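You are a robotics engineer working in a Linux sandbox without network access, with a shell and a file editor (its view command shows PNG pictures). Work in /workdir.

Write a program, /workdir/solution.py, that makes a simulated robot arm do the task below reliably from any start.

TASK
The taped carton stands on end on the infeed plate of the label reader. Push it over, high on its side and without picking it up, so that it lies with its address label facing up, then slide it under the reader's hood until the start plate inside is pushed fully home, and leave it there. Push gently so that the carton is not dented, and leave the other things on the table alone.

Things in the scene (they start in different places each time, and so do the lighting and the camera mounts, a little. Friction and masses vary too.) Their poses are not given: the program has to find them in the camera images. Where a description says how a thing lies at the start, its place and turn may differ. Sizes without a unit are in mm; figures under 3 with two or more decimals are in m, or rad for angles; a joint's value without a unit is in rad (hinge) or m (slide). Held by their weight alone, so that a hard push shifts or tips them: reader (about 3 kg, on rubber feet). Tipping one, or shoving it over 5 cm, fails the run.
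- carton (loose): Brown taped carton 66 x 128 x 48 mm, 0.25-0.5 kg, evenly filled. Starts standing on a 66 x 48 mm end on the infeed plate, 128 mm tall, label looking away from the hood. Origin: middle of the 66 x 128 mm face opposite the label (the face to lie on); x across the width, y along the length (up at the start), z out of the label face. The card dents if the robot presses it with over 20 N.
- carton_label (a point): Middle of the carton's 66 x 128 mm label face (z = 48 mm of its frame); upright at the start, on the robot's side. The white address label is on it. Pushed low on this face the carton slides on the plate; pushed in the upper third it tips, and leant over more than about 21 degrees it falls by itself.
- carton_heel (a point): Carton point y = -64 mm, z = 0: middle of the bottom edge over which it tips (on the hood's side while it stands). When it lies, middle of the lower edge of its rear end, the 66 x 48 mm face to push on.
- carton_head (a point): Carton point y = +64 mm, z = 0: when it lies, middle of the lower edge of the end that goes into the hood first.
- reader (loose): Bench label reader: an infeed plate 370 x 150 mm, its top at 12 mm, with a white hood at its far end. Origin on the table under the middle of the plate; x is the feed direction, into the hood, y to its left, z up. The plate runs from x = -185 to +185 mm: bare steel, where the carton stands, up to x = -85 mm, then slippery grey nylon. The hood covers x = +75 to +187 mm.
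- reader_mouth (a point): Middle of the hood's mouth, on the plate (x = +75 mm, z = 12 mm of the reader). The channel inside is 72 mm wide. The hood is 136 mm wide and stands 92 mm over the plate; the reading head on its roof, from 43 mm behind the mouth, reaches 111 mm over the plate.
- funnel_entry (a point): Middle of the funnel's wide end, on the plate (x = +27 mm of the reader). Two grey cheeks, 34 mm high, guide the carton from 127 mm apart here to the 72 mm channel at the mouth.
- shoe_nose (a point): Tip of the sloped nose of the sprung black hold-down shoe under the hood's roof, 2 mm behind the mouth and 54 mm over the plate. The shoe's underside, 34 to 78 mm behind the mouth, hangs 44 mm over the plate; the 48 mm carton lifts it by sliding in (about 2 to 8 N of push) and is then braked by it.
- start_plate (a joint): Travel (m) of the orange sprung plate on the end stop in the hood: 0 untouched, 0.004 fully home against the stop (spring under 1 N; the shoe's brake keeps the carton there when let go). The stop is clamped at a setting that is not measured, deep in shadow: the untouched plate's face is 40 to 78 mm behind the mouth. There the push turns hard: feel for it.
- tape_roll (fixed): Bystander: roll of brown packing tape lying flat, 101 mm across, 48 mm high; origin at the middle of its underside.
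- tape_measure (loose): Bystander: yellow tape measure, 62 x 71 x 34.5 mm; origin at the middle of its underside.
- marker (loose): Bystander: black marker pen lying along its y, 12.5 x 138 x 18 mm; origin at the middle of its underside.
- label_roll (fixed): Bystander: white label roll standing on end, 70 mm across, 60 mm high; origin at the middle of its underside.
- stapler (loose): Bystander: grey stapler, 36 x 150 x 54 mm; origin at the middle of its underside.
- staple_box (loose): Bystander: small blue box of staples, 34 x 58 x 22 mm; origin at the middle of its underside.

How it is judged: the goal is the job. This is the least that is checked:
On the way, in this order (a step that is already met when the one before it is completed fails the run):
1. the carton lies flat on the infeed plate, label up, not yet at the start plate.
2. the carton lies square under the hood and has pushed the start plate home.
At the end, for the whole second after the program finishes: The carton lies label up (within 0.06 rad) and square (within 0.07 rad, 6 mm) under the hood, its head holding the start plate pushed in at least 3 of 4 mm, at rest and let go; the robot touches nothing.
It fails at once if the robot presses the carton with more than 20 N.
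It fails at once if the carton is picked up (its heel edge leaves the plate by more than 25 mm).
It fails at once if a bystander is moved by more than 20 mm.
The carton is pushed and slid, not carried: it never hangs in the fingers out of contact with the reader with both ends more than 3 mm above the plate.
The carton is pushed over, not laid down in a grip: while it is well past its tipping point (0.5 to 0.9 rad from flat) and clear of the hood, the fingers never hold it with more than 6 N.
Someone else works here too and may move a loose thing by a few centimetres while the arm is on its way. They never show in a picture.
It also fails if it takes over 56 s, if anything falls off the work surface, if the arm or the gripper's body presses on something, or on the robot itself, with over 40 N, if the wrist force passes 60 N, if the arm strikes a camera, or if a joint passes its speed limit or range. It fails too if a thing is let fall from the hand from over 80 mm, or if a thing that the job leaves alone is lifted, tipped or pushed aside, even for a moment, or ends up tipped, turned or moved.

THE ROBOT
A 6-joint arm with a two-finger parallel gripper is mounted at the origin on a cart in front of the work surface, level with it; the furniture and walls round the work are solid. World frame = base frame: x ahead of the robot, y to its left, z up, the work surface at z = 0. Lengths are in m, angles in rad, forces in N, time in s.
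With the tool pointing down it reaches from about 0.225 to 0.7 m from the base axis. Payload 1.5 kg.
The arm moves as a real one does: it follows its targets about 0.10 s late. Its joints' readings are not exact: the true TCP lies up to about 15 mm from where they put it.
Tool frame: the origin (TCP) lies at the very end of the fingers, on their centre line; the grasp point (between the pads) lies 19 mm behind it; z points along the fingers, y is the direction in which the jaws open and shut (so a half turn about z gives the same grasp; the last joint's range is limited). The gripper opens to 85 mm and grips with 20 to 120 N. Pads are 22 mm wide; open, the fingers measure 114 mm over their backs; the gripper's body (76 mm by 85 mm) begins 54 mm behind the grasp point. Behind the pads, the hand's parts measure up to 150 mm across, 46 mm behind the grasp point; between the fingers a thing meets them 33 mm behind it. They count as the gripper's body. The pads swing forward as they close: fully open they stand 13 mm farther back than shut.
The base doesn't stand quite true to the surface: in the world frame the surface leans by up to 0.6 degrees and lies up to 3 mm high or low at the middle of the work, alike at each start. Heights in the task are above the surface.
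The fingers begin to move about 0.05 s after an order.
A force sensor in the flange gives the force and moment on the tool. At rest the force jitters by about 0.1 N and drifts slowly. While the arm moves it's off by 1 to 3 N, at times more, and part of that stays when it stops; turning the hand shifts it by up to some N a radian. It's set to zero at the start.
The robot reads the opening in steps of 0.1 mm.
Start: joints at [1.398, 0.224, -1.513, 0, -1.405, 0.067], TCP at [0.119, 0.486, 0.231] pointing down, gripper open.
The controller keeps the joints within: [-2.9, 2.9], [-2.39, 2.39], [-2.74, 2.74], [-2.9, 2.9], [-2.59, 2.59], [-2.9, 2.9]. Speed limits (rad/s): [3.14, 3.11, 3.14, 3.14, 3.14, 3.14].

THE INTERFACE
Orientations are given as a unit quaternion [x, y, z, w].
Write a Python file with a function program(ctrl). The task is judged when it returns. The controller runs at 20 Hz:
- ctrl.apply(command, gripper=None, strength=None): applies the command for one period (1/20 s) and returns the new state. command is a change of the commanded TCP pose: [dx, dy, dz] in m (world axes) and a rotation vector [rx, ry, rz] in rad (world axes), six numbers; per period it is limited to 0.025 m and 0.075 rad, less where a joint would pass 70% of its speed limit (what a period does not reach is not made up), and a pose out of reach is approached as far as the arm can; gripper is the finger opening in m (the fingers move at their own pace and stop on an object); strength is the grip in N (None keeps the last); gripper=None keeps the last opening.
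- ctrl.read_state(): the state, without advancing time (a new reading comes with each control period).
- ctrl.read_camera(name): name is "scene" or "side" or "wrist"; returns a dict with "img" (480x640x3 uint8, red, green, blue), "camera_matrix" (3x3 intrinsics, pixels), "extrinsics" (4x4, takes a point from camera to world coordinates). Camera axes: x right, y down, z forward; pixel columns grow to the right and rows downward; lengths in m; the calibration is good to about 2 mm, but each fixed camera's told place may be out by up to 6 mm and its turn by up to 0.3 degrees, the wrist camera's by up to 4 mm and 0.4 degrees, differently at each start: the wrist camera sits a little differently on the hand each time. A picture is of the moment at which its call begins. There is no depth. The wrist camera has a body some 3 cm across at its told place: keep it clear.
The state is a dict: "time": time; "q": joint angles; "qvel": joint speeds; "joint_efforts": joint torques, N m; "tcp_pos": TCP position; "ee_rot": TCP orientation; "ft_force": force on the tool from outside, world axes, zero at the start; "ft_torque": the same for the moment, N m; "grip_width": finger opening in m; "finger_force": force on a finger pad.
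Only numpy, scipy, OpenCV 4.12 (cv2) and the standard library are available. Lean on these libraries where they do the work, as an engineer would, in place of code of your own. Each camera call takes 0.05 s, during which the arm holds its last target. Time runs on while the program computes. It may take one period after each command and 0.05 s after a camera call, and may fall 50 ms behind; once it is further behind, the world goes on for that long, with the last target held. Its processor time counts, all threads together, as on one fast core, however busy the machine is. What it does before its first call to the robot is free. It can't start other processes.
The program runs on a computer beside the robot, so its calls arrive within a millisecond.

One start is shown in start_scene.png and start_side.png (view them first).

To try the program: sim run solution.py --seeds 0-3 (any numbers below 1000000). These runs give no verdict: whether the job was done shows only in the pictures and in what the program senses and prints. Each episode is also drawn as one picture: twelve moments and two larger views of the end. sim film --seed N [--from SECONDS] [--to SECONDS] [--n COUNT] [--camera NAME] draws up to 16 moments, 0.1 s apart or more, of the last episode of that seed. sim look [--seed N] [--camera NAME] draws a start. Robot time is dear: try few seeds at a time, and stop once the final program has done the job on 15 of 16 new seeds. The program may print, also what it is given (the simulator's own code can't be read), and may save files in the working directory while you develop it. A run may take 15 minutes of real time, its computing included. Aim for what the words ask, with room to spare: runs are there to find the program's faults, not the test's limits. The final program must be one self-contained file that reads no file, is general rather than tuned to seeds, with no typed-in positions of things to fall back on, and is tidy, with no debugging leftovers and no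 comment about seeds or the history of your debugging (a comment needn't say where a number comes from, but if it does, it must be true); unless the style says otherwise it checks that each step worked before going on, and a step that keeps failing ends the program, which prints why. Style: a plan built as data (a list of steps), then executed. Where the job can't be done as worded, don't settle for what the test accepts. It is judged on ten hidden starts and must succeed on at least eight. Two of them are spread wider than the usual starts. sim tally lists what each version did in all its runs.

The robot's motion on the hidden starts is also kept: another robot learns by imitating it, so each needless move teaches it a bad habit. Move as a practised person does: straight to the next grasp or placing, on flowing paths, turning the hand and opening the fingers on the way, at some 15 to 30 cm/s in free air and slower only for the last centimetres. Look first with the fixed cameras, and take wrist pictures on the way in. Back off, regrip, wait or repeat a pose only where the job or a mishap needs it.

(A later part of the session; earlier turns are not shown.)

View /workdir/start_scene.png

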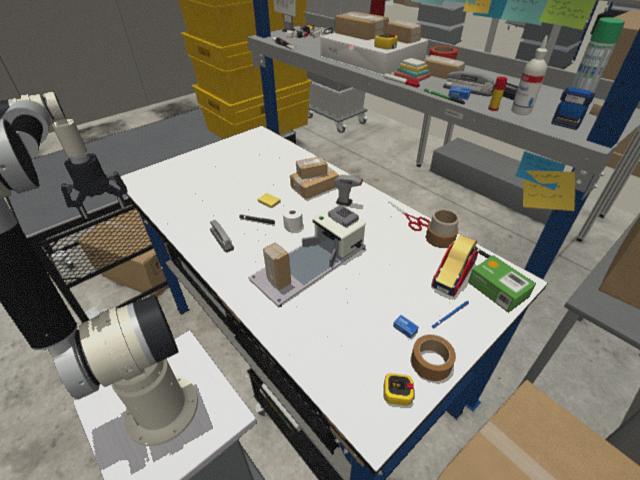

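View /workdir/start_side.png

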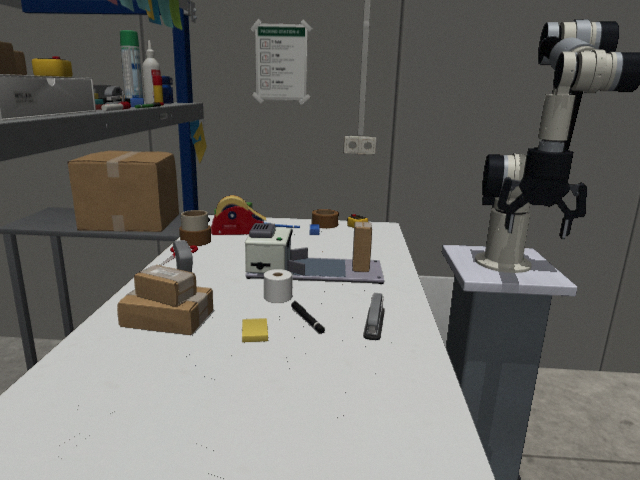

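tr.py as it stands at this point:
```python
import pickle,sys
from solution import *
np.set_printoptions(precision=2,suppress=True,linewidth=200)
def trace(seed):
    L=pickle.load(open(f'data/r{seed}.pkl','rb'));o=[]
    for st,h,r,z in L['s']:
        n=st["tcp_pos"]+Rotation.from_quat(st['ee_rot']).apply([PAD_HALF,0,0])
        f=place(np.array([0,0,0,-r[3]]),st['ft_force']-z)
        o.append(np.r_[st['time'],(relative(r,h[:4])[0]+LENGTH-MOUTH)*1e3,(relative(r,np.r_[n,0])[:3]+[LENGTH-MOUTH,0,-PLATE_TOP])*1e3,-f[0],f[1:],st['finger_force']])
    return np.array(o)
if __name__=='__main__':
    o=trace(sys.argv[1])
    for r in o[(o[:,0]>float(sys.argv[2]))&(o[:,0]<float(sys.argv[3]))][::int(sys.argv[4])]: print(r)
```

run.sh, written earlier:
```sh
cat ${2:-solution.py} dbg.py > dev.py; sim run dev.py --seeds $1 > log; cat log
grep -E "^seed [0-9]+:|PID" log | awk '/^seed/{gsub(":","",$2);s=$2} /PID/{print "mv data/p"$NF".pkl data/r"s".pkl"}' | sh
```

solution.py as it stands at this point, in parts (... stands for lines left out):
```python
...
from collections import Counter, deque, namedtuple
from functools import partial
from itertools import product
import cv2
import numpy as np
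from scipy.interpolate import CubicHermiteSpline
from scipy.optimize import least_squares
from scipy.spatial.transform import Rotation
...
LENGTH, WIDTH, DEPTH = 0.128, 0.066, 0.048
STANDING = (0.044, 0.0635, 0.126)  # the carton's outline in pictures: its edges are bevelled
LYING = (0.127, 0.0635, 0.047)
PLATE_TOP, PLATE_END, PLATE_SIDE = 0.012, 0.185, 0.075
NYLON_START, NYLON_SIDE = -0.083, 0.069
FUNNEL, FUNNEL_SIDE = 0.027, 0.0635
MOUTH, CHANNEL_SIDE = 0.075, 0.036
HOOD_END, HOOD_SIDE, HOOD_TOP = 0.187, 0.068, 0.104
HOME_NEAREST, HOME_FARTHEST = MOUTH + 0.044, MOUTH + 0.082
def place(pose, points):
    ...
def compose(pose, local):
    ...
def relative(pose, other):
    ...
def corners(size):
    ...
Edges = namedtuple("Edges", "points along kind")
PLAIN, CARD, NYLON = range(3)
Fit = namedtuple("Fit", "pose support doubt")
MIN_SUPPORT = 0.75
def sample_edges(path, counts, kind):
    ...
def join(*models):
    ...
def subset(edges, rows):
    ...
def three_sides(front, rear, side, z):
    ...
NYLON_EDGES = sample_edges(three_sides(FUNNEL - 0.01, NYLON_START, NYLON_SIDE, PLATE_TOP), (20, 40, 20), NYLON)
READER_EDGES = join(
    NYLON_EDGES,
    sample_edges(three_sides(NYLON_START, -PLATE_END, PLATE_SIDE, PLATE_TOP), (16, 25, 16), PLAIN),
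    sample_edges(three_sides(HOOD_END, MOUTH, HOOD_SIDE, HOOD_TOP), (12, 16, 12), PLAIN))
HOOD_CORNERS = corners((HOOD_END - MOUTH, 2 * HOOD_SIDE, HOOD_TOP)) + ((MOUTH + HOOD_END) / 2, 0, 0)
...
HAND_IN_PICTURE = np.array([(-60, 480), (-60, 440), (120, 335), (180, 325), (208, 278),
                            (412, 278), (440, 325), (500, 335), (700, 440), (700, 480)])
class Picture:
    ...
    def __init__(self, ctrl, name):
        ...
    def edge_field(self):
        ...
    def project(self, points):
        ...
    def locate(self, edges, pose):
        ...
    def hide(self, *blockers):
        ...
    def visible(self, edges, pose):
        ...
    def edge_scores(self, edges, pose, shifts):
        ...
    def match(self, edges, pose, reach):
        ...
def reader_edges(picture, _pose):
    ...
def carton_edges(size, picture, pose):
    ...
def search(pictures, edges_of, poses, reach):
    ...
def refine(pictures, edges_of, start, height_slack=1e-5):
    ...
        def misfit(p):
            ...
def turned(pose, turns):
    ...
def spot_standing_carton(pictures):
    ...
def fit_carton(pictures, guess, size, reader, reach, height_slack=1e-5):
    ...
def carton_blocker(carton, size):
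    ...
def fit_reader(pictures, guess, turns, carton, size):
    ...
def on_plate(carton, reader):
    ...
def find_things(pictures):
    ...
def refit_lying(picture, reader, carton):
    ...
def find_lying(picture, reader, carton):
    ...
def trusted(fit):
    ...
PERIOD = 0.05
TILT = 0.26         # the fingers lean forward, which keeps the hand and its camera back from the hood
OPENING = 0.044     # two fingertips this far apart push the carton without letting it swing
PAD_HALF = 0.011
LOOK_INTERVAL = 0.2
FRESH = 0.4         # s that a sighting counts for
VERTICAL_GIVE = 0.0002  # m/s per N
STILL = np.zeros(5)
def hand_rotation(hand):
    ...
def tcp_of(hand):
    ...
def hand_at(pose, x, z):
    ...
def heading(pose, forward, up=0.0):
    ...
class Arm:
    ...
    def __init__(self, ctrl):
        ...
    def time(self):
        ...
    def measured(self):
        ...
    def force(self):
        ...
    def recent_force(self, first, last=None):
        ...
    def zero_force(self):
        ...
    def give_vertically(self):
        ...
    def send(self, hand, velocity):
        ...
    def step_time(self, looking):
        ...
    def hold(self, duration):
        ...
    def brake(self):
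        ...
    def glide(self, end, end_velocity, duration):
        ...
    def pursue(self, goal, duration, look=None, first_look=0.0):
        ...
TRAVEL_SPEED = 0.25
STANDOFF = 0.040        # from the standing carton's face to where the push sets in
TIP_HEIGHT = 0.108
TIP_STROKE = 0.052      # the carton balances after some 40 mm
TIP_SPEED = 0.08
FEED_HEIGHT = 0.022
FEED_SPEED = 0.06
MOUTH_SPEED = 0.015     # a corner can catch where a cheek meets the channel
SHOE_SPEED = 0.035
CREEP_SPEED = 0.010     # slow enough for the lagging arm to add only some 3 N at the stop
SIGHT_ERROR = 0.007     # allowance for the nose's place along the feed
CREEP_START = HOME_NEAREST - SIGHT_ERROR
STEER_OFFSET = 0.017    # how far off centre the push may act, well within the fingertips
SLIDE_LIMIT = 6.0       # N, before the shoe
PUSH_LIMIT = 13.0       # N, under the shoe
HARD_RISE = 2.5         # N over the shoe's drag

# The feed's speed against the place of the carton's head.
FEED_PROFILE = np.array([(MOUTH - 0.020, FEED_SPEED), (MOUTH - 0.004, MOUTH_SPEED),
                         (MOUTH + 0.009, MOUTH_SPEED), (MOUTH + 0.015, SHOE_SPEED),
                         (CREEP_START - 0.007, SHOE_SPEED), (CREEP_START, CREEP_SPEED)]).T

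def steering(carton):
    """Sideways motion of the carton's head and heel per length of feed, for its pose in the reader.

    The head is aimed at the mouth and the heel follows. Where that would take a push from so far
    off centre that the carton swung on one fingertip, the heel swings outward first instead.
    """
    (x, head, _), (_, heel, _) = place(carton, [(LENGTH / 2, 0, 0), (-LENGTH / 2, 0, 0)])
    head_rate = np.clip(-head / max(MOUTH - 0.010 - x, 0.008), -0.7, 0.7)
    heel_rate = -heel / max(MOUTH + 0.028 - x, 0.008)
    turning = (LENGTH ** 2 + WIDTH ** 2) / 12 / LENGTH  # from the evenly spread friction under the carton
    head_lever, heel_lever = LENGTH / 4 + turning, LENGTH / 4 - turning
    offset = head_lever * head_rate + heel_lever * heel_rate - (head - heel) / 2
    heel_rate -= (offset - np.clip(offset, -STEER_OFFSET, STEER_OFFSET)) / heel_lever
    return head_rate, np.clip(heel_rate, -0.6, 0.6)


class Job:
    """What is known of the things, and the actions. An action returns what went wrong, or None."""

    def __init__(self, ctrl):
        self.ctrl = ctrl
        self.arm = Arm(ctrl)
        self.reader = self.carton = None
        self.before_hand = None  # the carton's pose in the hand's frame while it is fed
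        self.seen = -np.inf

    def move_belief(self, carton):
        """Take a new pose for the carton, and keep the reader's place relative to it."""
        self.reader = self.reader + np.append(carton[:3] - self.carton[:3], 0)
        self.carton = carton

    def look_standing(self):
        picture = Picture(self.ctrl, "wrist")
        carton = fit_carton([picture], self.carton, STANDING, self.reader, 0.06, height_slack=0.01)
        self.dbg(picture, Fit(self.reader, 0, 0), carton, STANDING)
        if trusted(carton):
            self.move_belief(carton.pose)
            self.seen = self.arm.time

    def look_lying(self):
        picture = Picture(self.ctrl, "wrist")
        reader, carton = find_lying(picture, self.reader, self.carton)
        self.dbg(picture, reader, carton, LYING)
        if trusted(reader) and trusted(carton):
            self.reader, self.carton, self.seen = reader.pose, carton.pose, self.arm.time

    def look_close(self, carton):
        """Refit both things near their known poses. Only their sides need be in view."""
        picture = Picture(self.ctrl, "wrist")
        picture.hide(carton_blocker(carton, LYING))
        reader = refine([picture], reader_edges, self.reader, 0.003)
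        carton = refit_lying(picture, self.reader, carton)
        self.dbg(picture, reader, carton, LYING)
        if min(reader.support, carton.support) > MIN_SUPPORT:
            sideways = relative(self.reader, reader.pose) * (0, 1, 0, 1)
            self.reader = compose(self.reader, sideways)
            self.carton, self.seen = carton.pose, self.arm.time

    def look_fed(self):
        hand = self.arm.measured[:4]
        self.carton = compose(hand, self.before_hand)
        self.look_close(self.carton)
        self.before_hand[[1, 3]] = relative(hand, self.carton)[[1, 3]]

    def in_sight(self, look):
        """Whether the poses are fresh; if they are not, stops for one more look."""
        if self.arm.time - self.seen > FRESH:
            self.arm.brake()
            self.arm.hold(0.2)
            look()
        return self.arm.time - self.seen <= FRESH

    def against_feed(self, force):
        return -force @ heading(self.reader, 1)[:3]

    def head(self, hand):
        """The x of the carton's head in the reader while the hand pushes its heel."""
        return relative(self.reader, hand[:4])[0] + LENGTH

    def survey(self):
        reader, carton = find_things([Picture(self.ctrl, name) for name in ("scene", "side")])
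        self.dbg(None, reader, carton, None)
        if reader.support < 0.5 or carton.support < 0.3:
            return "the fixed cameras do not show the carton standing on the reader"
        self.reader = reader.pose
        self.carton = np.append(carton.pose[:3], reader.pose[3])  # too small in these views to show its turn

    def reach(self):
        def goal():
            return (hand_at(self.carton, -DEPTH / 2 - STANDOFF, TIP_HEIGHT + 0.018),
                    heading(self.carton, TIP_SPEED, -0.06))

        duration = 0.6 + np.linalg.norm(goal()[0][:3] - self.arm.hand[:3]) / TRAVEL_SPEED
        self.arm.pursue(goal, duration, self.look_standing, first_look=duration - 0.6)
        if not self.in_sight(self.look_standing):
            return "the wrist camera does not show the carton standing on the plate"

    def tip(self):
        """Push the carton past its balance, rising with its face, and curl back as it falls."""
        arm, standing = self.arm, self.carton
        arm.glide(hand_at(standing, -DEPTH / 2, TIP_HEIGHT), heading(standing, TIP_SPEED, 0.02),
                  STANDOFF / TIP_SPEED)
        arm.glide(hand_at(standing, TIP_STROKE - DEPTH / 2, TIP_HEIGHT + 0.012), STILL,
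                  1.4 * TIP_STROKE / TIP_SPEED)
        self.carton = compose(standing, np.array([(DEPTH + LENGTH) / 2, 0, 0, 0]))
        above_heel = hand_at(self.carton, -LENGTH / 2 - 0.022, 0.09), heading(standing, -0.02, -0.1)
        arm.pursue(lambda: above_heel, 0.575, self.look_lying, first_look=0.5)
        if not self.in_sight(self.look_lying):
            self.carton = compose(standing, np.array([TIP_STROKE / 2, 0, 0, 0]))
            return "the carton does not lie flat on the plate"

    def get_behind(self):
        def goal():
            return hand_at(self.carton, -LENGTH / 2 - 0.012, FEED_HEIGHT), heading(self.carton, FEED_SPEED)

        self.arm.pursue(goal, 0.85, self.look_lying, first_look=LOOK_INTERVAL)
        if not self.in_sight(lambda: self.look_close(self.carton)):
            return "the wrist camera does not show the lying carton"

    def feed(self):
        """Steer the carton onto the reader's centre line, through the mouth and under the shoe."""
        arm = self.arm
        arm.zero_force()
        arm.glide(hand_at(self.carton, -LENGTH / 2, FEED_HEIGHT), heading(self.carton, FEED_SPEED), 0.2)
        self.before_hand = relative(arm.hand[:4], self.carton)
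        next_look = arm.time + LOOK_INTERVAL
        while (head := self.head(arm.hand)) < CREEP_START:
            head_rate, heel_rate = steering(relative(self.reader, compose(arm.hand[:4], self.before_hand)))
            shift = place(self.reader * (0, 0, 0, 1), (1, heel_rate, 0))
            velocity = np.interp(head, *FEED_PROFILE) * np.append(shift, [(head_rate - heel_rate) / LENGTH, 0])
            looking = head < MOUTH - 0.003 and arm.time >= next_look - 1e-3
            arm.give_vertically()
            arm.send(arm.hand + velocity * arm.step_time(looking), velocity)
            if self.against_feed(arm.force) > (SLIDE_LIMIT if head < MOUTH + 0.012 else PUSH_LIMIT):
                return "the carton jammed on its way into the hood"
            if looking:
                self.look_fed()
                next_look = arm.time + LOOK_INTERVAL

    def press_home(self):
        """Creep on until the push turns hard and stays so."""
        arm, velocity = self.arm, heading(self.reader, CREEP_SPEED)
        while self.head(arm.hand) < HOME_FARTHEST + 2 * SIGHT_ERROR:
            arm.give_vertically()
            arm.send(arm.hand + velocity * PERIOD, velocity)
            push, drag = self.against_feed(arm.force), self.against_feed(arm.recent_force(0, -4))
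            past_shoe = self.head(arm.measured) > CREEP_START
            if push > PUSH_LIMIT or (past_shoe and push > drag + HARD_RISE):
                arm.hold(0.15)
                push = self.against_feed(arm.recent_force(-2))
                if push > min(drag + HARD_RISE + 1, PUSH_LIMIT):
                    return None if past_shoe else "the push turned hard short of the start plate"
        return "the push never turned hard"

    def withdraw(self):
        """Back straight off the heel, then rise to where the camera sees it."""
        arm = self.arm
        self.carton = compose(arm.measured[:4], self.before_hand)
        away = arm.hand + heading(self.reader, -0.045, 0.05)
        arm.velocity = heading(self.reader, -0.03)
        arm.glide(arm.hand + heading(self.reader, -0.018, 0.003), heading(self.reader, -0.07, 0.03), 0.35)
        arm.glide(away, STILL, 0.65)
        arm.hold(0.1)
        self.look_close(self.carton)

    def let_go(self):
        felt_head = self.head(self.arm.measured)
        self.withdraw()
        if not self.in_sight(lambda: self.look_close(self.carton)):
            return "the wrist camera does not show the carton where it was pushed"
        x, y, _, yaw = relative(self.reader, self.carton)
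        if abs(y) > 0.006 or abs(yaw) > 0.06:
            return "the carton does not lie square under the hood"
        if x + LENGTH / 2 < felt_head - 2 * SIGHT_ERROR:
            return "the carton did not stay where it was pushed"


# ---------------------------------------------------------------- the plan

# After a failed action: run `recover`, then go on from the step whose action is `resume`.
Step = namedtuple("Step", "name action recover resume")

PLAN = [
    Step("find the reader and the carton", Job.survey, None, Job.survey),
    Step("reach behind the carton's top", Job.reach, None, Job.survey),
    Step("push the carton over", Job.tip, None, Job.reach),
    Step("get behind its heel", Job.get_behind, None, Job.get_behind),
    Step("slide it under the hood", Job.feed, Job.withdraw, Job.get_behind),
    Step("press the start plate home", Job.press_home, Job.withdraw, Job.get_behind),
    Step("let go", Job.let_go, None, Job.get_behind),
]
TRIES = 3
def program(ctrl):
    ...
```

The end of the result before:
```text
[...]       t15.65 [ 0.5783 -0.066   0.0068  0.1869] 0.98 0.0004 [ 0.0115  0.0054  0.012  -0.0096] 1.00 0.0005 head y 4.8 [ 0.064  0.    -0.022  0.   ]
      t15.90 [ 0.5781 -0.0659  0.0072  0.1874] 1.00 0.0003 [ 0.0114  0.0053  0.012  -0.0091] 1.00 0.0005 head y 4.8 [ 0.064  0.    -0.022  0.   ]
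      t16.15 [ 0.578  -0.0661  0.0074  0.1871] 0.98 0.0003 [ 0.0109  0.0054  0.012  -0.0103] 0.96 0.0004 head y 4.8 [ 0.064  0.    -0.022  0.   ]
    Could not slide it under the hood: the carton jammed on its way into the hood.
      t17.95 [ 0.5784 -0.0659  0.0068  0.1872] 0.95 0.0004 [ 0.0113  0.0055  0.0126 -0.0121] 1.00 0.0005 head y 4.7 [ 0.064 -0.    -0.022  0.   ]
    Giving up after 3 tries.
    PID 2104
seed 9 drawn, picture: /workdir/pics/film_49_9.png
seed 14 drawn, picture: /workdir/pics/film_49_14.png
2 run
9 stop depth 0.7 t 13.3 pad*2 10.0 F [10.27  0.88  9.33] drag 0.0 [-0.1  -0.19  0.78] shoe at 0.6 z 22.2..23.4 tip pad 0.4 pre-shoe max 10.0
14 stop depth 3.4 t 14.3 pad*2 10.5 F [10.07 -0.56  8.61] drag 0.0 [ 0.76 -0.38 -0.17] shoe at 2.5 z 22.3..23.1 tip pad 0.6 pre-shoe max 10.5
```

```bash
cd /workdir; python3 - <<'E'
s=open('motion.py').read()
s=s.replace('''    def let_go(self):''','''    def draw_back(self):
        """Free a caught carton: rest the fingertips on its top and drag it back from the mouth."""
        self.withdraw()
        arm, down = self.arm, heading(self.reader, 0, -0.007)
        touching = hand_at(self.carton, 0.035 - LENGTH / 2, DEPTH + 2 * PAD_HALF * np.sin(TILT))
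        arm.glide(touching + heading(self.reader, 0, SIGHT_ERROR), down, 0.8)
        arm.zero_force()
        while arm.force[2] < DRAW_LOAD and arm.hand[2] > touching[2] - SIGHT_ERROR:
            arm.send(arm.hand + down * PERIOD, down)
        arm.hold(0.1)
        arm.glide(arm.hand + heading(self.reader, -0.025), STILL, 0.7)
        self.carton = compose(self.carton, np.array([-0.025, 0, 0, 0]))
        arm.glide(arm.hand + heading(self.reader, -0.005, 0.015), heading(self.reader, -0.05, 0.06), 0.35)
        arm.glide(*self.above_heel(), 0.6)

    def let_go(self):''')
s=s.replace('''        above_heel = hand_at(self.carton, -LENGTH / 2 - 0.022, 0.09), heading(standing, -0.02, -0.1)
        arm.pursue(lambda: above_heel, 0.575''','''        above_heel = self.above_heel()
        arm.pursue(lambda: above_heel, 0.575''')
s=s.replace('''    def survey(self):''','''    def above_heel(self):
        """The hand and its velocity as it starts down behind the lying carton."""
        return hand_at(self.carton, -LENGTH / 2 - 0.022, 0.09), heading(self.carton, -0.02, -0.1)

    def survey(self):''')
s=s.replace("HARD_RISE = 2.5 ","DRAW_LOAD = 4.0         # N on the carton's top, to draw it back\nHARD_RISE = 2.5 ")
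s=s.replace("Job.feed, Job.withdraw","Job.feed, Job.draw_back")
s=s.replace("SIGHT_ERROR = 0.007     # allowance for the nose's place along the feed","SIGHT_ERROR = 0.007     # how far the nose may be from where the pictures put it")
open('motion.py','w').write(s)
E
cat vision.py motion.py > solution.py
cat solution.py - > inj.py <<'E'

_st,_db,_sv=steering,Job.draw_back,Job.survey
_n=Counter()
def sv(j):
    r=_sv(j);_n['s']=np.sign(j.reader[3]);return r
def steering(c): return _st(c-np.array([0,0 if _n['w'] else .008*_n['s'],0,0]))
def db(j): _n['w']+=1;_db(j)
PLAN=[Step(*[{_db:db,_sv:sv}.get(x,x) for x in s]) for s in PLAN]
E
sh run.sh 9,12 inj.py | cut -c1-150;  python3 tr.py 12 7.5 12 2
```

```text
seed 9: ran (21.76 s, 0.21 s of it while the program computed)
  peaks (forces smoothed over 0.04 s; joint_speed as a share of its limit): {'wrist_N': 20.89, 'joint_speed': 0.29}
  printed:
      t0.05 [ 0.6171  0.0678 -0.0077  0.1407] 0.99 0.0007 [-0.1334  0.0052  0.012  -0.0721] 1.00 0.0008 head y 0.6 None
      t2.31 [ 0.6171  0.0678 -0.0077  0.1407] 0.00 0.0000 [-0.1229 -0.013   0.0144  0.0588] 1.00 0.0032 head y -9.3 None
      t2.56 [ 0.6171  0.0678 -0.0077  0.1407] 0.00 0.0000 [-0.1274 -0.0093  0.0242  0.0575] 1.00 0.0010 head y -5.7 None
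      t2.81 [0.625  0.0542 0.0045 0.1407] 0.00 0.0000 [-0.1351  0.0062  0.0157  0.0658] 0.94 0.0008 head y 10.4 None
      t3.06 [0.6231 0.055  0.0082 0.1407] 0.00 0.0000 [-0.1355  0.0056  0.0114  0.0887] 0.94 0.0005 head y 11.3 None
      t5.21 [0.6191 0.0555 0.008  0.1475] 1.00 0.0004 [-0.0392  0.0128  0.012   0.0821] 1.00 0.0006 head y 18.0 None
      t5.46 [0.619  0.0556 0.0082 0.1474] 1.00 0.0004 [-0.0383  0.0128  0.012   0.0823] 1.00 0.0005 head y 18.1 None
      t5.71 [0.6188 0.0557 0.0086 0.1468] 1.00 0.0003 [-0.0383  0.0128  0.012   0.0829] 1.00 0.0005 head y 18.1 None
      t5.96 [0.6186 0.0557 0.0088 0.1464] 1.00 0.0003 [-0.0391  0.0127  0.012   0.0825] 0.93 0.0004 head y 18.0 None
      t6.56 [0.6184 0.0555 0.0091 0.1466] 1.00 0.0003 [-0.0284  0.0125  0.0117  0.0638] 1.00 0.0200 head y 16.6 [ 0.064 -0.    -0.022  0.   ]
      t6.81 [0.6183 0.0554 0.0089 0.1452] 1.00 0.0003 [-0.0136  0.0108  0.0119  0.0338] 1.00 0.0200 head y 13.0 [ 0.064   0.0007 -0.022   0.0039]
      t7.06 [0.6179 0.0554 0.0088 0.1467] 1.00 0.0003 [0.0003 0.0089 0.012  0.0041] 1.00 0.0200 head y 9.1 [ 0.064   0.0008 -0.022   0.0031]
      t7.31 [0.6186 0.0555 0.0088 0.147 ] 1.00 0.0200 [ 0.0063  0.0074  0.012  -0.0156] 1.00 0.0200 head y 6.4 [ 0.064   0.0007 -0.022   0.0022]
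    Could not slide it under the hood: the carton jammed on its way into the hood.
      t8.76 [0.6184 0.0555 0.0085 0.1466] 1.00 0.0004 [ 0.0109  0.0064  0.0124 -0.0298] 1.00 0.0006 head y 4.5 [ 0.064  -0.0003 -0.022  -0.0128]
      t13.06 [0.6184 0.0557 0.0079 0.1474] 1.00 0.0004 [-0.0127  0.0057  0.012  -0.0313] 1.00 0.0005 head y 3.7 [ 0.064  -0.0003 -0.022  -0.0128]
      t13.31 [0.6182 0.0558 0.0085 0.1475] 1.00 0.0003 [-0.0126  0.0057  0.012  -0.0317] 0.97 0.0005 head y 3.7 [ 0.064  -0.0003 -0.022  -0.0128]
      t13.56 [0.618  0.0558 0.0088 0.1471] 0.98 0.0003 [-0.0133  0.0057  0.012  -0.033 ] 0.85 0.0004 head y 3.6 [ 0.064  -0.0003 -0.022  -0.0128]
      t14.11 [0.6179 0.0555 0.0088 0.1474] 1.00 0.0003 [-0.0032  0.0037  0.012  -0.0372] 1.00 0.0200 head y 1.3 [ 0.064  0.    -0.022 -0.   ]
      t14.36 [0.6177 0.0555 0.0088 0.1474] 1.00 0.0006 [ 0.0053  0.0017  0.012  -0.0343] 1.00 0.0200 head y -0.5 [ 0.064  -0.0011 -0.022   0.0018]
      t20.36 [0.6181 0.0551 0.0079 0.1456] 1.00 0.0200 [ 0.0746  0.0008  0.0129 -0.0017] 1.00 0.0008 head y 0.7 [ 0.064  -0.0012 -0.022   0.0002]
    The carton lies under the hood with the start plate home.
    PID 2165
seed 12: ran (19.47 s, 0.17 s of it while the program computed)
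  peaks (forces smoothed over 0.04 s; joint_speed as a share of its limit): {'wrist_N': 21.48, 'joint_speed': 0.31}
  printed:
      t0.05 [ 0.5204  0.1962 -0.0009 -0.1622] 0.98 0.0007 [-0.1363 -0.0027  0.012  -0.0706] 1.00 0.0011 head y -7.2 None
      t1.52 [ 0.5204  0.1962 -0.0009 -0.1622] 0.00 0.0000 [-0.1332  0.0053  0.0136 -0.0931] 1.00 0.0022 head y -0.7 None
      t1.77 [ 0.5204  0.1962 -0.0009 -0.1622] 0.00 0.0000 [-0.137   0.0071  0.025  -0.0864] 1.00 0.0009 head y 1.5 None
      t2.02 [ 0.5213  0.2059  0.0122 -0.1622] 0.00 0.0000 [-0.1353 -0.0049  0.0085 -0.0709] 1.00 0.0007 head y -9.5 None
      t2.27 [ 0.5219  0.2035  0.0087 -0.1622] 0.00 0.0000 [-0.1372 -0.0031  0.0113 -0.0745] 0.97 0.0004 head y -7.9 None
      t4.38 [ 0.5241  0.2054  0.0077 -0.1531] 1.00 0.0004 [-0.047  -0.011   0.012  -0.0791] 1.00 0.0006 head y -16.1 None
      t4.62 [ 0.5241  0.2055  0.008  -0.1529] 1.00 0.0004 [-0.0465 -0.0111  0.012  -0.0794] 1.00 0.0005 head y -16.2 None
      t4.88 [ 0.524   0.2053  0.0082 -0.1539] 1.00 0.0003 [-0.0464 -0.0111  0.012  -0.0785] 1.00 0.0004 head y -16.1 None
      t5.12 [ 0.5239  0.2053  0.0085 -0.1539] 1.00 0.0003 [-0.0471 -0.0111  0.012  -0.0794] 0.93 0.0004 head y -16.2 None
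      t5.72 [ 0.5237  0.2049  0.009  -0.1518] 1.00 0.0003 [-0.0373 -0.0104  0.0116 -0.0712] 1.00 0.0200 head y -15.0 [ 0.064  0.    -0.022  0.   ]
      t5.97 [ 0.5237  0.2046  0.0089 -0.1507] 1.00 0.0003 [-0.0222 -0.0088  0.0116 -0.0484] 1.00 0.0200 head y -11.9 [ 0.064  -0.0005 -0.022  -0.0061]
      t6.22 [ 0.5236  0.2044  0.0089 -0.1503] 1.00 0.0003 [-0.0072 -0.0074  0.0116 -0.0232] 1.00 0.0200 head y -8.9 [ 0.064  -0.0005 -0.022  -0.0055]
      t6.47 [ 0.5237  0.2042  0.0089 -0.1511] 1.00 0.0200 [ 0.0034 -0.0067  0.0116 -0.0106] 1.00 0.0200 head y -7.4 [ 0.064  -0.0005 -0.022  -0.0042]
    Could not slide it under the hood: the carton jammed on its way into the hood.
      t8.12 [ 0.5239  0.2048  0.0082 -0.152 ] 1.00 0.0003 [ 0.0123 -0.0056  0.0123 -0.0051] 1.00 0.0005 head y -6.0 [ 0.064  -0.0004 -0.022  -0.003 ]
      t12.57 [ 0.524   0.2048  0.0082 -0.1523] 1.00 0.0003 [-0.0078 -0.0076  0.012   0.0008] 1.00 0.0005 head y -7.6 [ 0.064  -0.0004 -0.022  -0.003 ]
      t12.82 [ 0.5238  0.2048  0.0086 -0.1518] 1.00 0.0003 [-0.0077 -0.0076  0.012   0.0001] 1.00 0.0004 head y -7.6 [ 0.064  -0.0004 -0.022  -0.003 ]
      t13.07 [ 0.5238  0.2047  0.0089 -0.1508] 1.00 0.0002 [-0.0086 -0.0077  0.012  -0.0018] 0.93 0.0003 head y -7.9 [ 0.064  -0.0004 -0.022  -0.003 ]
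      t13.62 [ 0.5236  0.2043  0.0091 -0.1506] 1.00 0.0003 [-0.0007 -0.0076  0.0118  0.0584] 1.00 0.0200 head y -3.8 [ 0.064  0.    -0.022  0.   ]
      t13.88 [ 0.5236  0.2041  0.009  -0.1501] 1.00 0.0004 [ 0.0068 -0.0047  0.0119  0.0557] 1.00 0.0200 head y -1.2 [ 0.064  -0.0002 -0.022  -0.0033]
      t18.07 [ 0.5237  0.2041  0.008  -0.1516] 1.00 0.0200 [0.0568 0.0014 0.0129 0.0051] 1.00 0.0007 head y 1.7 [ 0.064  -0.0006 -0.022  -0.0088]
    The carton lies under the hood with the start plate home.
    PID 2166
seed 9 drawn, picture: /workdir/pics/film_51_9.png
seed 12 drawn, picture: /workdir/pics/film_51_12.png
2 run
[  7.53 -24.76 -17.65  -6.48  28.16  -0.46  -0.05  -0.5    0.  ]
[  7.62 -30.44 -24.44  -6.44  35.91  -0.2    0.21   0.51   0.  ]
[  7.72 -35.18 -29.54  -6.41  46.2   -0.26   0.01   0.07   0.  ]
[  7.83 -38.79 -34.51  -6.11  56.44  -0.36   0.36   0.23   0.  ]
[  7.92 -41.09 -38.31  -6.08  65.33  -0.16   0.09   0.67   0.  ]
[  8.03 -41.9  -40.95  -6.42  71.12  -0.27  -0.25   0.04   0.  ]
[  8.12 -41.9  -41.98  -6.67  72.98  -0.17   0.29  -0.2    0.  ]
[  8.28 -38.53 -42.23  -7.46  72.88  -0.84   0.16  -0.07   0.  ]
[  8.38 -29.66 -40.6   -7.09  72.65   0.5   -0.36  -0.18   0.  ]
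[  8.47 -17.13 -31.2   -6.67  72.08   0.84   0.66   0.07   0.  ]
[  8.57  -2.75 -17.49  -6.6   70.1    0.42  -0.48   0.11   0.  ]
[ 8.68 11.62 -2.75 -6.62 67.69  0.65 -0.01 -0.4   0.  ]
[ 8.78 24.16 11.48 -6.49 65.53  0.37  0.27 -0.14  0.  ]
[ 8.88 33.02 23.87 -6.16 63.58 -0.25 -0.12  0.15  0.  ]
[ 8.97 36.39 32.7  -5.75 62.01 -0.65  0.21  0.18  0.  ]
[ 9.07 36.39 35.87 -5.69 60.92  0.04  0.34  0.22  0.  ]
[ 9.18 36.39 36.25 -5.34 60.81  0.32 -0.26  0.26  0.  ]
[ 9.28 36.39 36.66 -4.87 60.94  0.09 -0.25  0.41  0.  ]
[ 9.38 36.39 36.88 -4.56 60.48  0.63 -0.21  0.17  0.  ]
[ 9.47 36.39 37.   -4.34 59.69  0.18 -0.06  0.25  0.  ]
[ 9.57 36.39 37.15 -4.1  59.09  0.12 -0.32  0.17  0.  ]
[ 9.68 36.39 37.32 -3.86 58.57  0.14 -0.18  0.37  0.  ]
[ 9.78 36.39 37.44 -3.65 58.02  0.34  0.18  0.49  0.  ]
[ 9.88 36.39 36.75 -4.13 56.61  0.28 -0.4   0.27  0.  ]
[ 9.97 36.39 36.48 -4.62 55.51  0.38  0.23  0.02  0.  ]
[10.07 36.39 36.45 -4.81 54.71  0.17  0.24  0.42  0.  ]
[10.18 36.39 36.42 -4.93 53.94  0.01  0.1   0.14  0.  ]
[10.28 36.39 36.4  -5.02 53.19 -0.13 -0.01 -0.42  0.  ]
[10.38 36.39 36.38 -5.06 52.46  0.31  0.02  0.11  0.  ]
[10.47 36.39 36.38 -5.09 51.75  0.08 -0.14  0.19  0.16]
[10.57 36.39 36.53 -5.01 51.34  1.51 -0.27  4.47  2.14]
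[10.68 36.39 36.59 -4.98 51.13  3.25 -0.78  7.84  3.86]
[10.78 35.   36.6  -5.   51.12  3.45 -0.46  8.58  4.18]
[10.88 31.43 36.59 -5.16 50.68  5.56  2.33 23.79 11.92]
[10.97 26.55 35.97 -5.28 50.95 -6.76  2.65 14.46  6.87]
[11.07 21.23 31.8  -6.31 50.86 -6.93  1.42 15.36  7.81]
[11.18 16.34 26.38 -6.92 50.78 -6.33 -0.31 14.7   7.57]
[11.28 12.77 21.54 -7.01 50.71 -5.4   0.08 14.91  7.46]
[11.38 11.39 18.02 -7.04 50.67 -5.66 -0.04 14.55  7.28]
[11.47 11.42 16.6  -7.03 50.71 -5.07 -0.49 12.64  6.14]
[11.57 10.8  16.23 -7.06 51.26 -2.38  0.26  2.22  0.91]
[11.68  8.5  12.97 -8.48 53.62 -0.2  -0.15 -0.53  0.  ]
[11.78  3.34  9.48 -7.36 60.52 -0.14 -0.1  -0.22  0.  ]
[11.88 -5.39  3.42 -6.23 68.65 -0.48  0.24 -0.71  0.  ]
[ 11.97 -16.21  -6.04  -5.69  77.63  -0.34  -0.17  -0.15   0.  ]
```

```bash
cd /workdir; python3 - <<'E'
s=open('motion.py').read()
a=s.index("    def draw_back(");b=s.index("    def let_go(")
s=s[:a]+'''    def draw_back(self):
        """Free a caught carton: wipe lightly over its top, away from the mouth.

        The hand moves back before it touches, because the arm dips when it sets off.
        """
        self.withdraw()
        arm, drawn = self.arm, 0.0
        above = hand_at(self.carton, 0.055 - LENGTH / 2, DEPTH + 2 * PAD_HALF * np.sin(TILT) + SIGHT_ERROR)
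        arm.glide(above + heading(self.reader, 0, 0.003), heading(self.reader, -CREEP_SPEED, -0.006), 1.0)
        arm.zero_force()
        while drawn < 0.02 and arm.hand[2] > above[2] - 2.5 * SIGHT_ERROR:
            load = arm.force[2]
            velocity = heading(self.reader, -CREEP_SPEED,
                               -0.006 if drawn == 0 and load < 1.5 else 2 * VERTICAL_GIVE * (load - DRAW_LOAD))
            drawn += (load >= 1.5 or drawn > 0) * CREEP_SPEED * PERIOD
            arm.send(arm.hand + velocity * PERIOD, velocity)
        self.carton = compose(self.carton, np.array([-drawn, 0, 0, 0]))
        arm.glide(arm.hand + heading(self.reader, -0.005, 0.015), heading(self.reader, -0.05, 0.06), 0.45)
        arm.glide(*self.above_heel(), 0.7)

'''+s[b:]
s=s.replace("DRAW_LOAD = 4.0 ","DRAW_LOAD = 5.0 ")
open('motion.py','w').write(s)
E
cat vision.py motion.py > solution.py; (cat solution.py; sed -n '/^_st,_db/,$p' inj.py) > inj2.py
sh run.sh 9,12 inj2.py | cut -c1-150 | grep -vE "^ +t[0-7]\.";  python3 tr.py 12 8.5 14 2
```

```text
seed 9: ran (24.01 s, 0.21 s of it while the program computed)
  peaks (forces smoothed over 0.04 s; joint_speed as a share of its limit): {'wrist_N': 14.5, 'joint_speed': 0.29}
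  printed:
    Could not slide it under the hood: the carton jammed on its way into the hood.
      t8.76 [0.6184 0.0555 0.0085 0.1466] 1.00 0.0004 [ 0.0109  0.0064  0.0124 -0.0298] 1.00 0.0006 head y 4.5 [ 0.064  -0.0003 -0.022  -0.0128]
      t15.36 [0.6183 0.0556 0.0078 0.1472] 1.00 0.0004 [-0.0122  0.0058  0.012  -0.0339] 1.00 0.0005 head y 3.7 [ 0.064  -0.0003 -0.022  -0.0128]
      t15.61 [0.6182 0.0557 0.0083 0.1469] 1.00 0.0003 [-0.0123  0.0058  0.012  -0.0345] 0.94 0.0004 head y 3.6 [ 0.064  -0.0003 -0.022  -0.0128]
      t15.86 [0.618  0.0557 0.0087 0.1472] 1.00 0.0003 [-0.0122  0.0058  0.012  -0.0354] 0.92 0.0004 head y 3.5 [ 0.064  -0.0003 -0.022  -0.0128]
      t16.41 [0.6178 0.0555 0.0089 0.1469] 1.00 0.0004 [-0.0024  0.0042  0.0119 -0.0369] 1.00 0.0200 head y 1.8 [ 0.064 -0.    -0.022 -0.   ]
      t16.66 [0.618  0.0555 0.0088 0.1472] 1.00 0.0200 [ 0.0054  0.0014  0.0119 -0.0332] 1.00 0.0200 head y -0.7 [ 0.064  -0.0019 -0.022   0.0022]
      t22.61 [0.6181 0.0551 0.0079 0.1452] 1.00 0.0200 [ 0.0747  0.0007  0.0128 -0.0022] 1.00 0.0008 head y 0.6 [ 0.064  -0.002  -0.022   0.0003]
    The carton lies under the hood with the start plate home.
    PID 2235
seed 12: ran (21.57 s, 0.17 s of it while the program computed)
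  peaks (forces smoothed over 0.04 s; joint_speed as a share of its limit): {'wrist_N': 14.25, 'joint_speed': 0.31}
  printed:
    Could not slide it under the hood: the carton jammed on its way into the hood.
      t8.12 [ 0.5239  0.2048  0.0082 -0.152 ] 1.00 0.0003 [ 0.0123 -0.0056  0.0123 -0.0051] 1.00 0.0005 head y -6.0 [ 0.064  -0.0004 -0.022  -0.003 ]
      t14.88 [ 0.5239  0.2048  0.0082 -0.1524] 1.00 0.0003 [-0.0052  0.0024  0.012   0.1586] 1.00 0.0005 head y 12.5 [ 0.064  -0.0004 -0.022  -0.003 ]
      t15.12 [ 0.5239  0.2047  0.0086 -0.1519] 1.00 0.0003 [-0.0051  0.0024  0.012   0.1576] 1.00 0.0004 head y 12.4 [ 0.064  -0.0004 -0.022  -0.003 ]
      t15.38 [ 0.5239  0.2046  0.009  -0.1511] 1.00 0.0002 [-0.0059  0.0022  0.012   0.1557] 0.93 0.0004 head y 12.1 [ 0.064  -0.0004 -0.022  -0.003 ]
      t15.93 [ 0.5235  0.2041  0.0089 -0.1517] 1.00 0.0004 [0.0025 0.0016 0.012  0.1049] 1.00 0.0200 head y 8.3 [ 0.064  0.    -0.022 -0.   ]
      t16.18 [ 0.5238  0.204   0.0088 -0.1514] 1.00 0.0200 [0.0081 0.0008 0.0121 0.0539] 1.00 0.0200 head y 4.3 [ 0.064  -0.001  -0.022   0.0214]
      t20.18 [ 0.5238  0.204   0.0079 -0.1538] 1.00 0.0200 [ 0.0561 -0.0012  0.013  -0.0289] 1.00 0.0007 head y -3.1 [ 0.064  -0.0006 -0.022   0.028 ]
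    The carton lies under the hood with the start plate home.
    PID 2236
seed 9 drawn, picture: /workdir/pics/film_53_9.png
seed 12 drawn, picture: /workdir/pics/film_53_12.png
2 run
[  8.53 -13.41 -26.83  -6.3   72.64   0.46   0.18   0.2    0.  ]
[  8.62   1.01 -13.42  -6.83  71.19   0.78  -0.23   0.24   0.  ]
[ 8.72 15.95  1.11 -7.11 69.78  0.05  0.58  0.15  0.  ]
[ 8.82 30.17 16.1  -6.83 68.61 -0.28  0.27  0.27  0.  ]
[ 8.93 42.44 30.46 -6.3  67.49 -0.08 -0.16 -0.02  0.  ]
[ 9.03 51.5  42.82 -5.75 66.36 -0.66  0.2   0.3   0.  ]
[ 9.12 56.13 51.82 -5.4  65.34 -0.82 -0.39  0.13  0.  ]
[ 9.22 55.89 55.91 -5.45 64.42  0.09 -0.51  0.3   0.  ]
[ 9.32 54.89 56.02 -5.58 64.11  0.61 -0.16  0.06  0.  ]
[ 9.43 53.89 56.03 -5.57 64.12  0.79 -0.45 -0.11  0.  ]
[ 9.53 52.89 55.62 -5.76 63.24  0.08 -0.17  0.17  0.  ]
[ 9.62 51.89 53.72 -6.88 60.96  0.22  0.09  0.28  0.  ]
[ 9.72 50.89 52.04 -6.52 60.35  0.21 -0.47  0.14  0.  ]
[ 9.82 49.89 50.79 -5.8  60.44  0.2  -0.16  0.1   0.  ]
[ 9.93 48.89 49.81 -5.51 60.31  0.26 -0.42  0.01  0.  ]
[10.03 47.89 48.74 -5.36 59.86  0.07 -0.08  0.39  0.  ]
[10.12 46.89 47.73 -5.31 59.33  0.   -0.09 -0.27  0.  ]
[10.22 45.89 46.73 -5.28 58.78 -0.06  0.23 -0.09  0.  ]
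[10.32 44.89 45.74 -5.29 58.2  -0.42  0.02 -0.22  0.  ]
[10.43 43.89 44.76 -5.3  57.62  0.36 -0.22  0.15  0.  ]
[10.53 42.89 43.77 -5.31 57.03  0.44 -0.35  0.25  0.  ]
[10.62 41.89 42.78 -5.31 56.44  0.3   0.07 -0.16  0.  ]
[10.72 40.89 41.79 -5.32 55.84  0.43 -0.72  0.09  0.  ]
[10.82 39.89 40.79 -5.32 55.23  0.22 -0.36  0.52  0.  ]
[10.93 38.89 39.79 -5.32 54.64  0.49 -0.43  0.42  0.  ]
[11.03 37.89 38.79 -5.33 54.04  0.36 -0.33  0.11  0.  ]
[11.12 36.89 37.79 -5.33 53.44  0.28 -0.49  0.12  0.  ]
[11.22 35.89 36.79 -5.32 52.84  0.22 -0.54  0.09  0.  ]
[11.32 34.89 35.79 -5.32 52.24  0.49 -0.42  0.2   0.  ]
[11.43 33.89 34.85 -5.31 51.68 -0.19 -0.29  0.98  0.3 ]
[11.53 32.89 34.43 -5.18 51.53 -1.78 -0.49  2.24  0.89]
[11.62 31.89 33.62 -5.15 51.41 -2.13 -0.54  2.95  1.4 ]
[11.72 30.89 32.56 -5.13 51.33 -1.7  -0.41  4.02  1.78]
[11.82 29.89 31.51 -5.09 51.25 -2.47 -0.77  4.54  2.19]
[11.93 28.89 30.45 -5.05 51.19 -2.88 -0.37  5.41  2.54]
[12.03 27.89 29.43 -5.02 51.16 -3.23 -1.    5.4   2.63]
[12.12 26.89 28.4  -5.02 51.15 -2.98 -0.63  5.12  2.57]
[12.22 25.89 27.37 -5.02 51.14 -2.76 -0.86  4.64  2.53]
[12.32 24.89 26.36 -5.02 51.13 -3.2  -0.59  4.99  2.52]
[12.43 23.89 25.35 -5.02 51.12 -2.74 -0.69  4.83  2.49]
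[12.53 22.89 24.32 -5.03 51.09 -3.03 -0.3   5.09  2.57]
[12.62 21.89 23.32 -5.03 51.08 -2.78 -0.12  5.18  2.54]
[12.72 20.89 22.31 -5.03 51.07 -2.55 -0.03  4.91  2.51]
[12.82 19.89 21.3  -5.04 51.06 -2.76 -0.18  5.1   2.5 ]
[12.93 18.89 20.28 -5.04 51.04 -2.39 -0.34  5.32  2.52]
[13.03 17.89 19.25 -5.05 51.03 -2.76  0.07  5.22  2.53]
[13.12 16.89 18.23 -5.07 51.01 -2.64 -0.23  5.03  2.53]
[13.22 15.89 17.21 -5.07 50.99 -2.66 -0.21  5.2   2.51]
[13.32 14.89 16.2  -5.07 50.99 -2.69 -0.21  4.99  2.49]
[13.43 13.89 15.17 -5.09 50.96 -2.83 -0.41  5.17  2.54]
[13.53 13.07 14.15 -5.09 50.96 -2.35 -0.41  5.32  2.54]
[13.62 13.09 13.34 -5.08 51.1  -1.37 -0.65  2.79  1.31]
[13.72 13.06 13.31 -4.81 52.06  0.25 -0.07  0.15  0.  ]
[13.82 11.87 12.18 -6.31 54.28  0.46 -0.48  0.28  0.  ]
[13.93  8.39 10.4  -6.69 58.7   0.74  0.31  0.27  0.  ]
```

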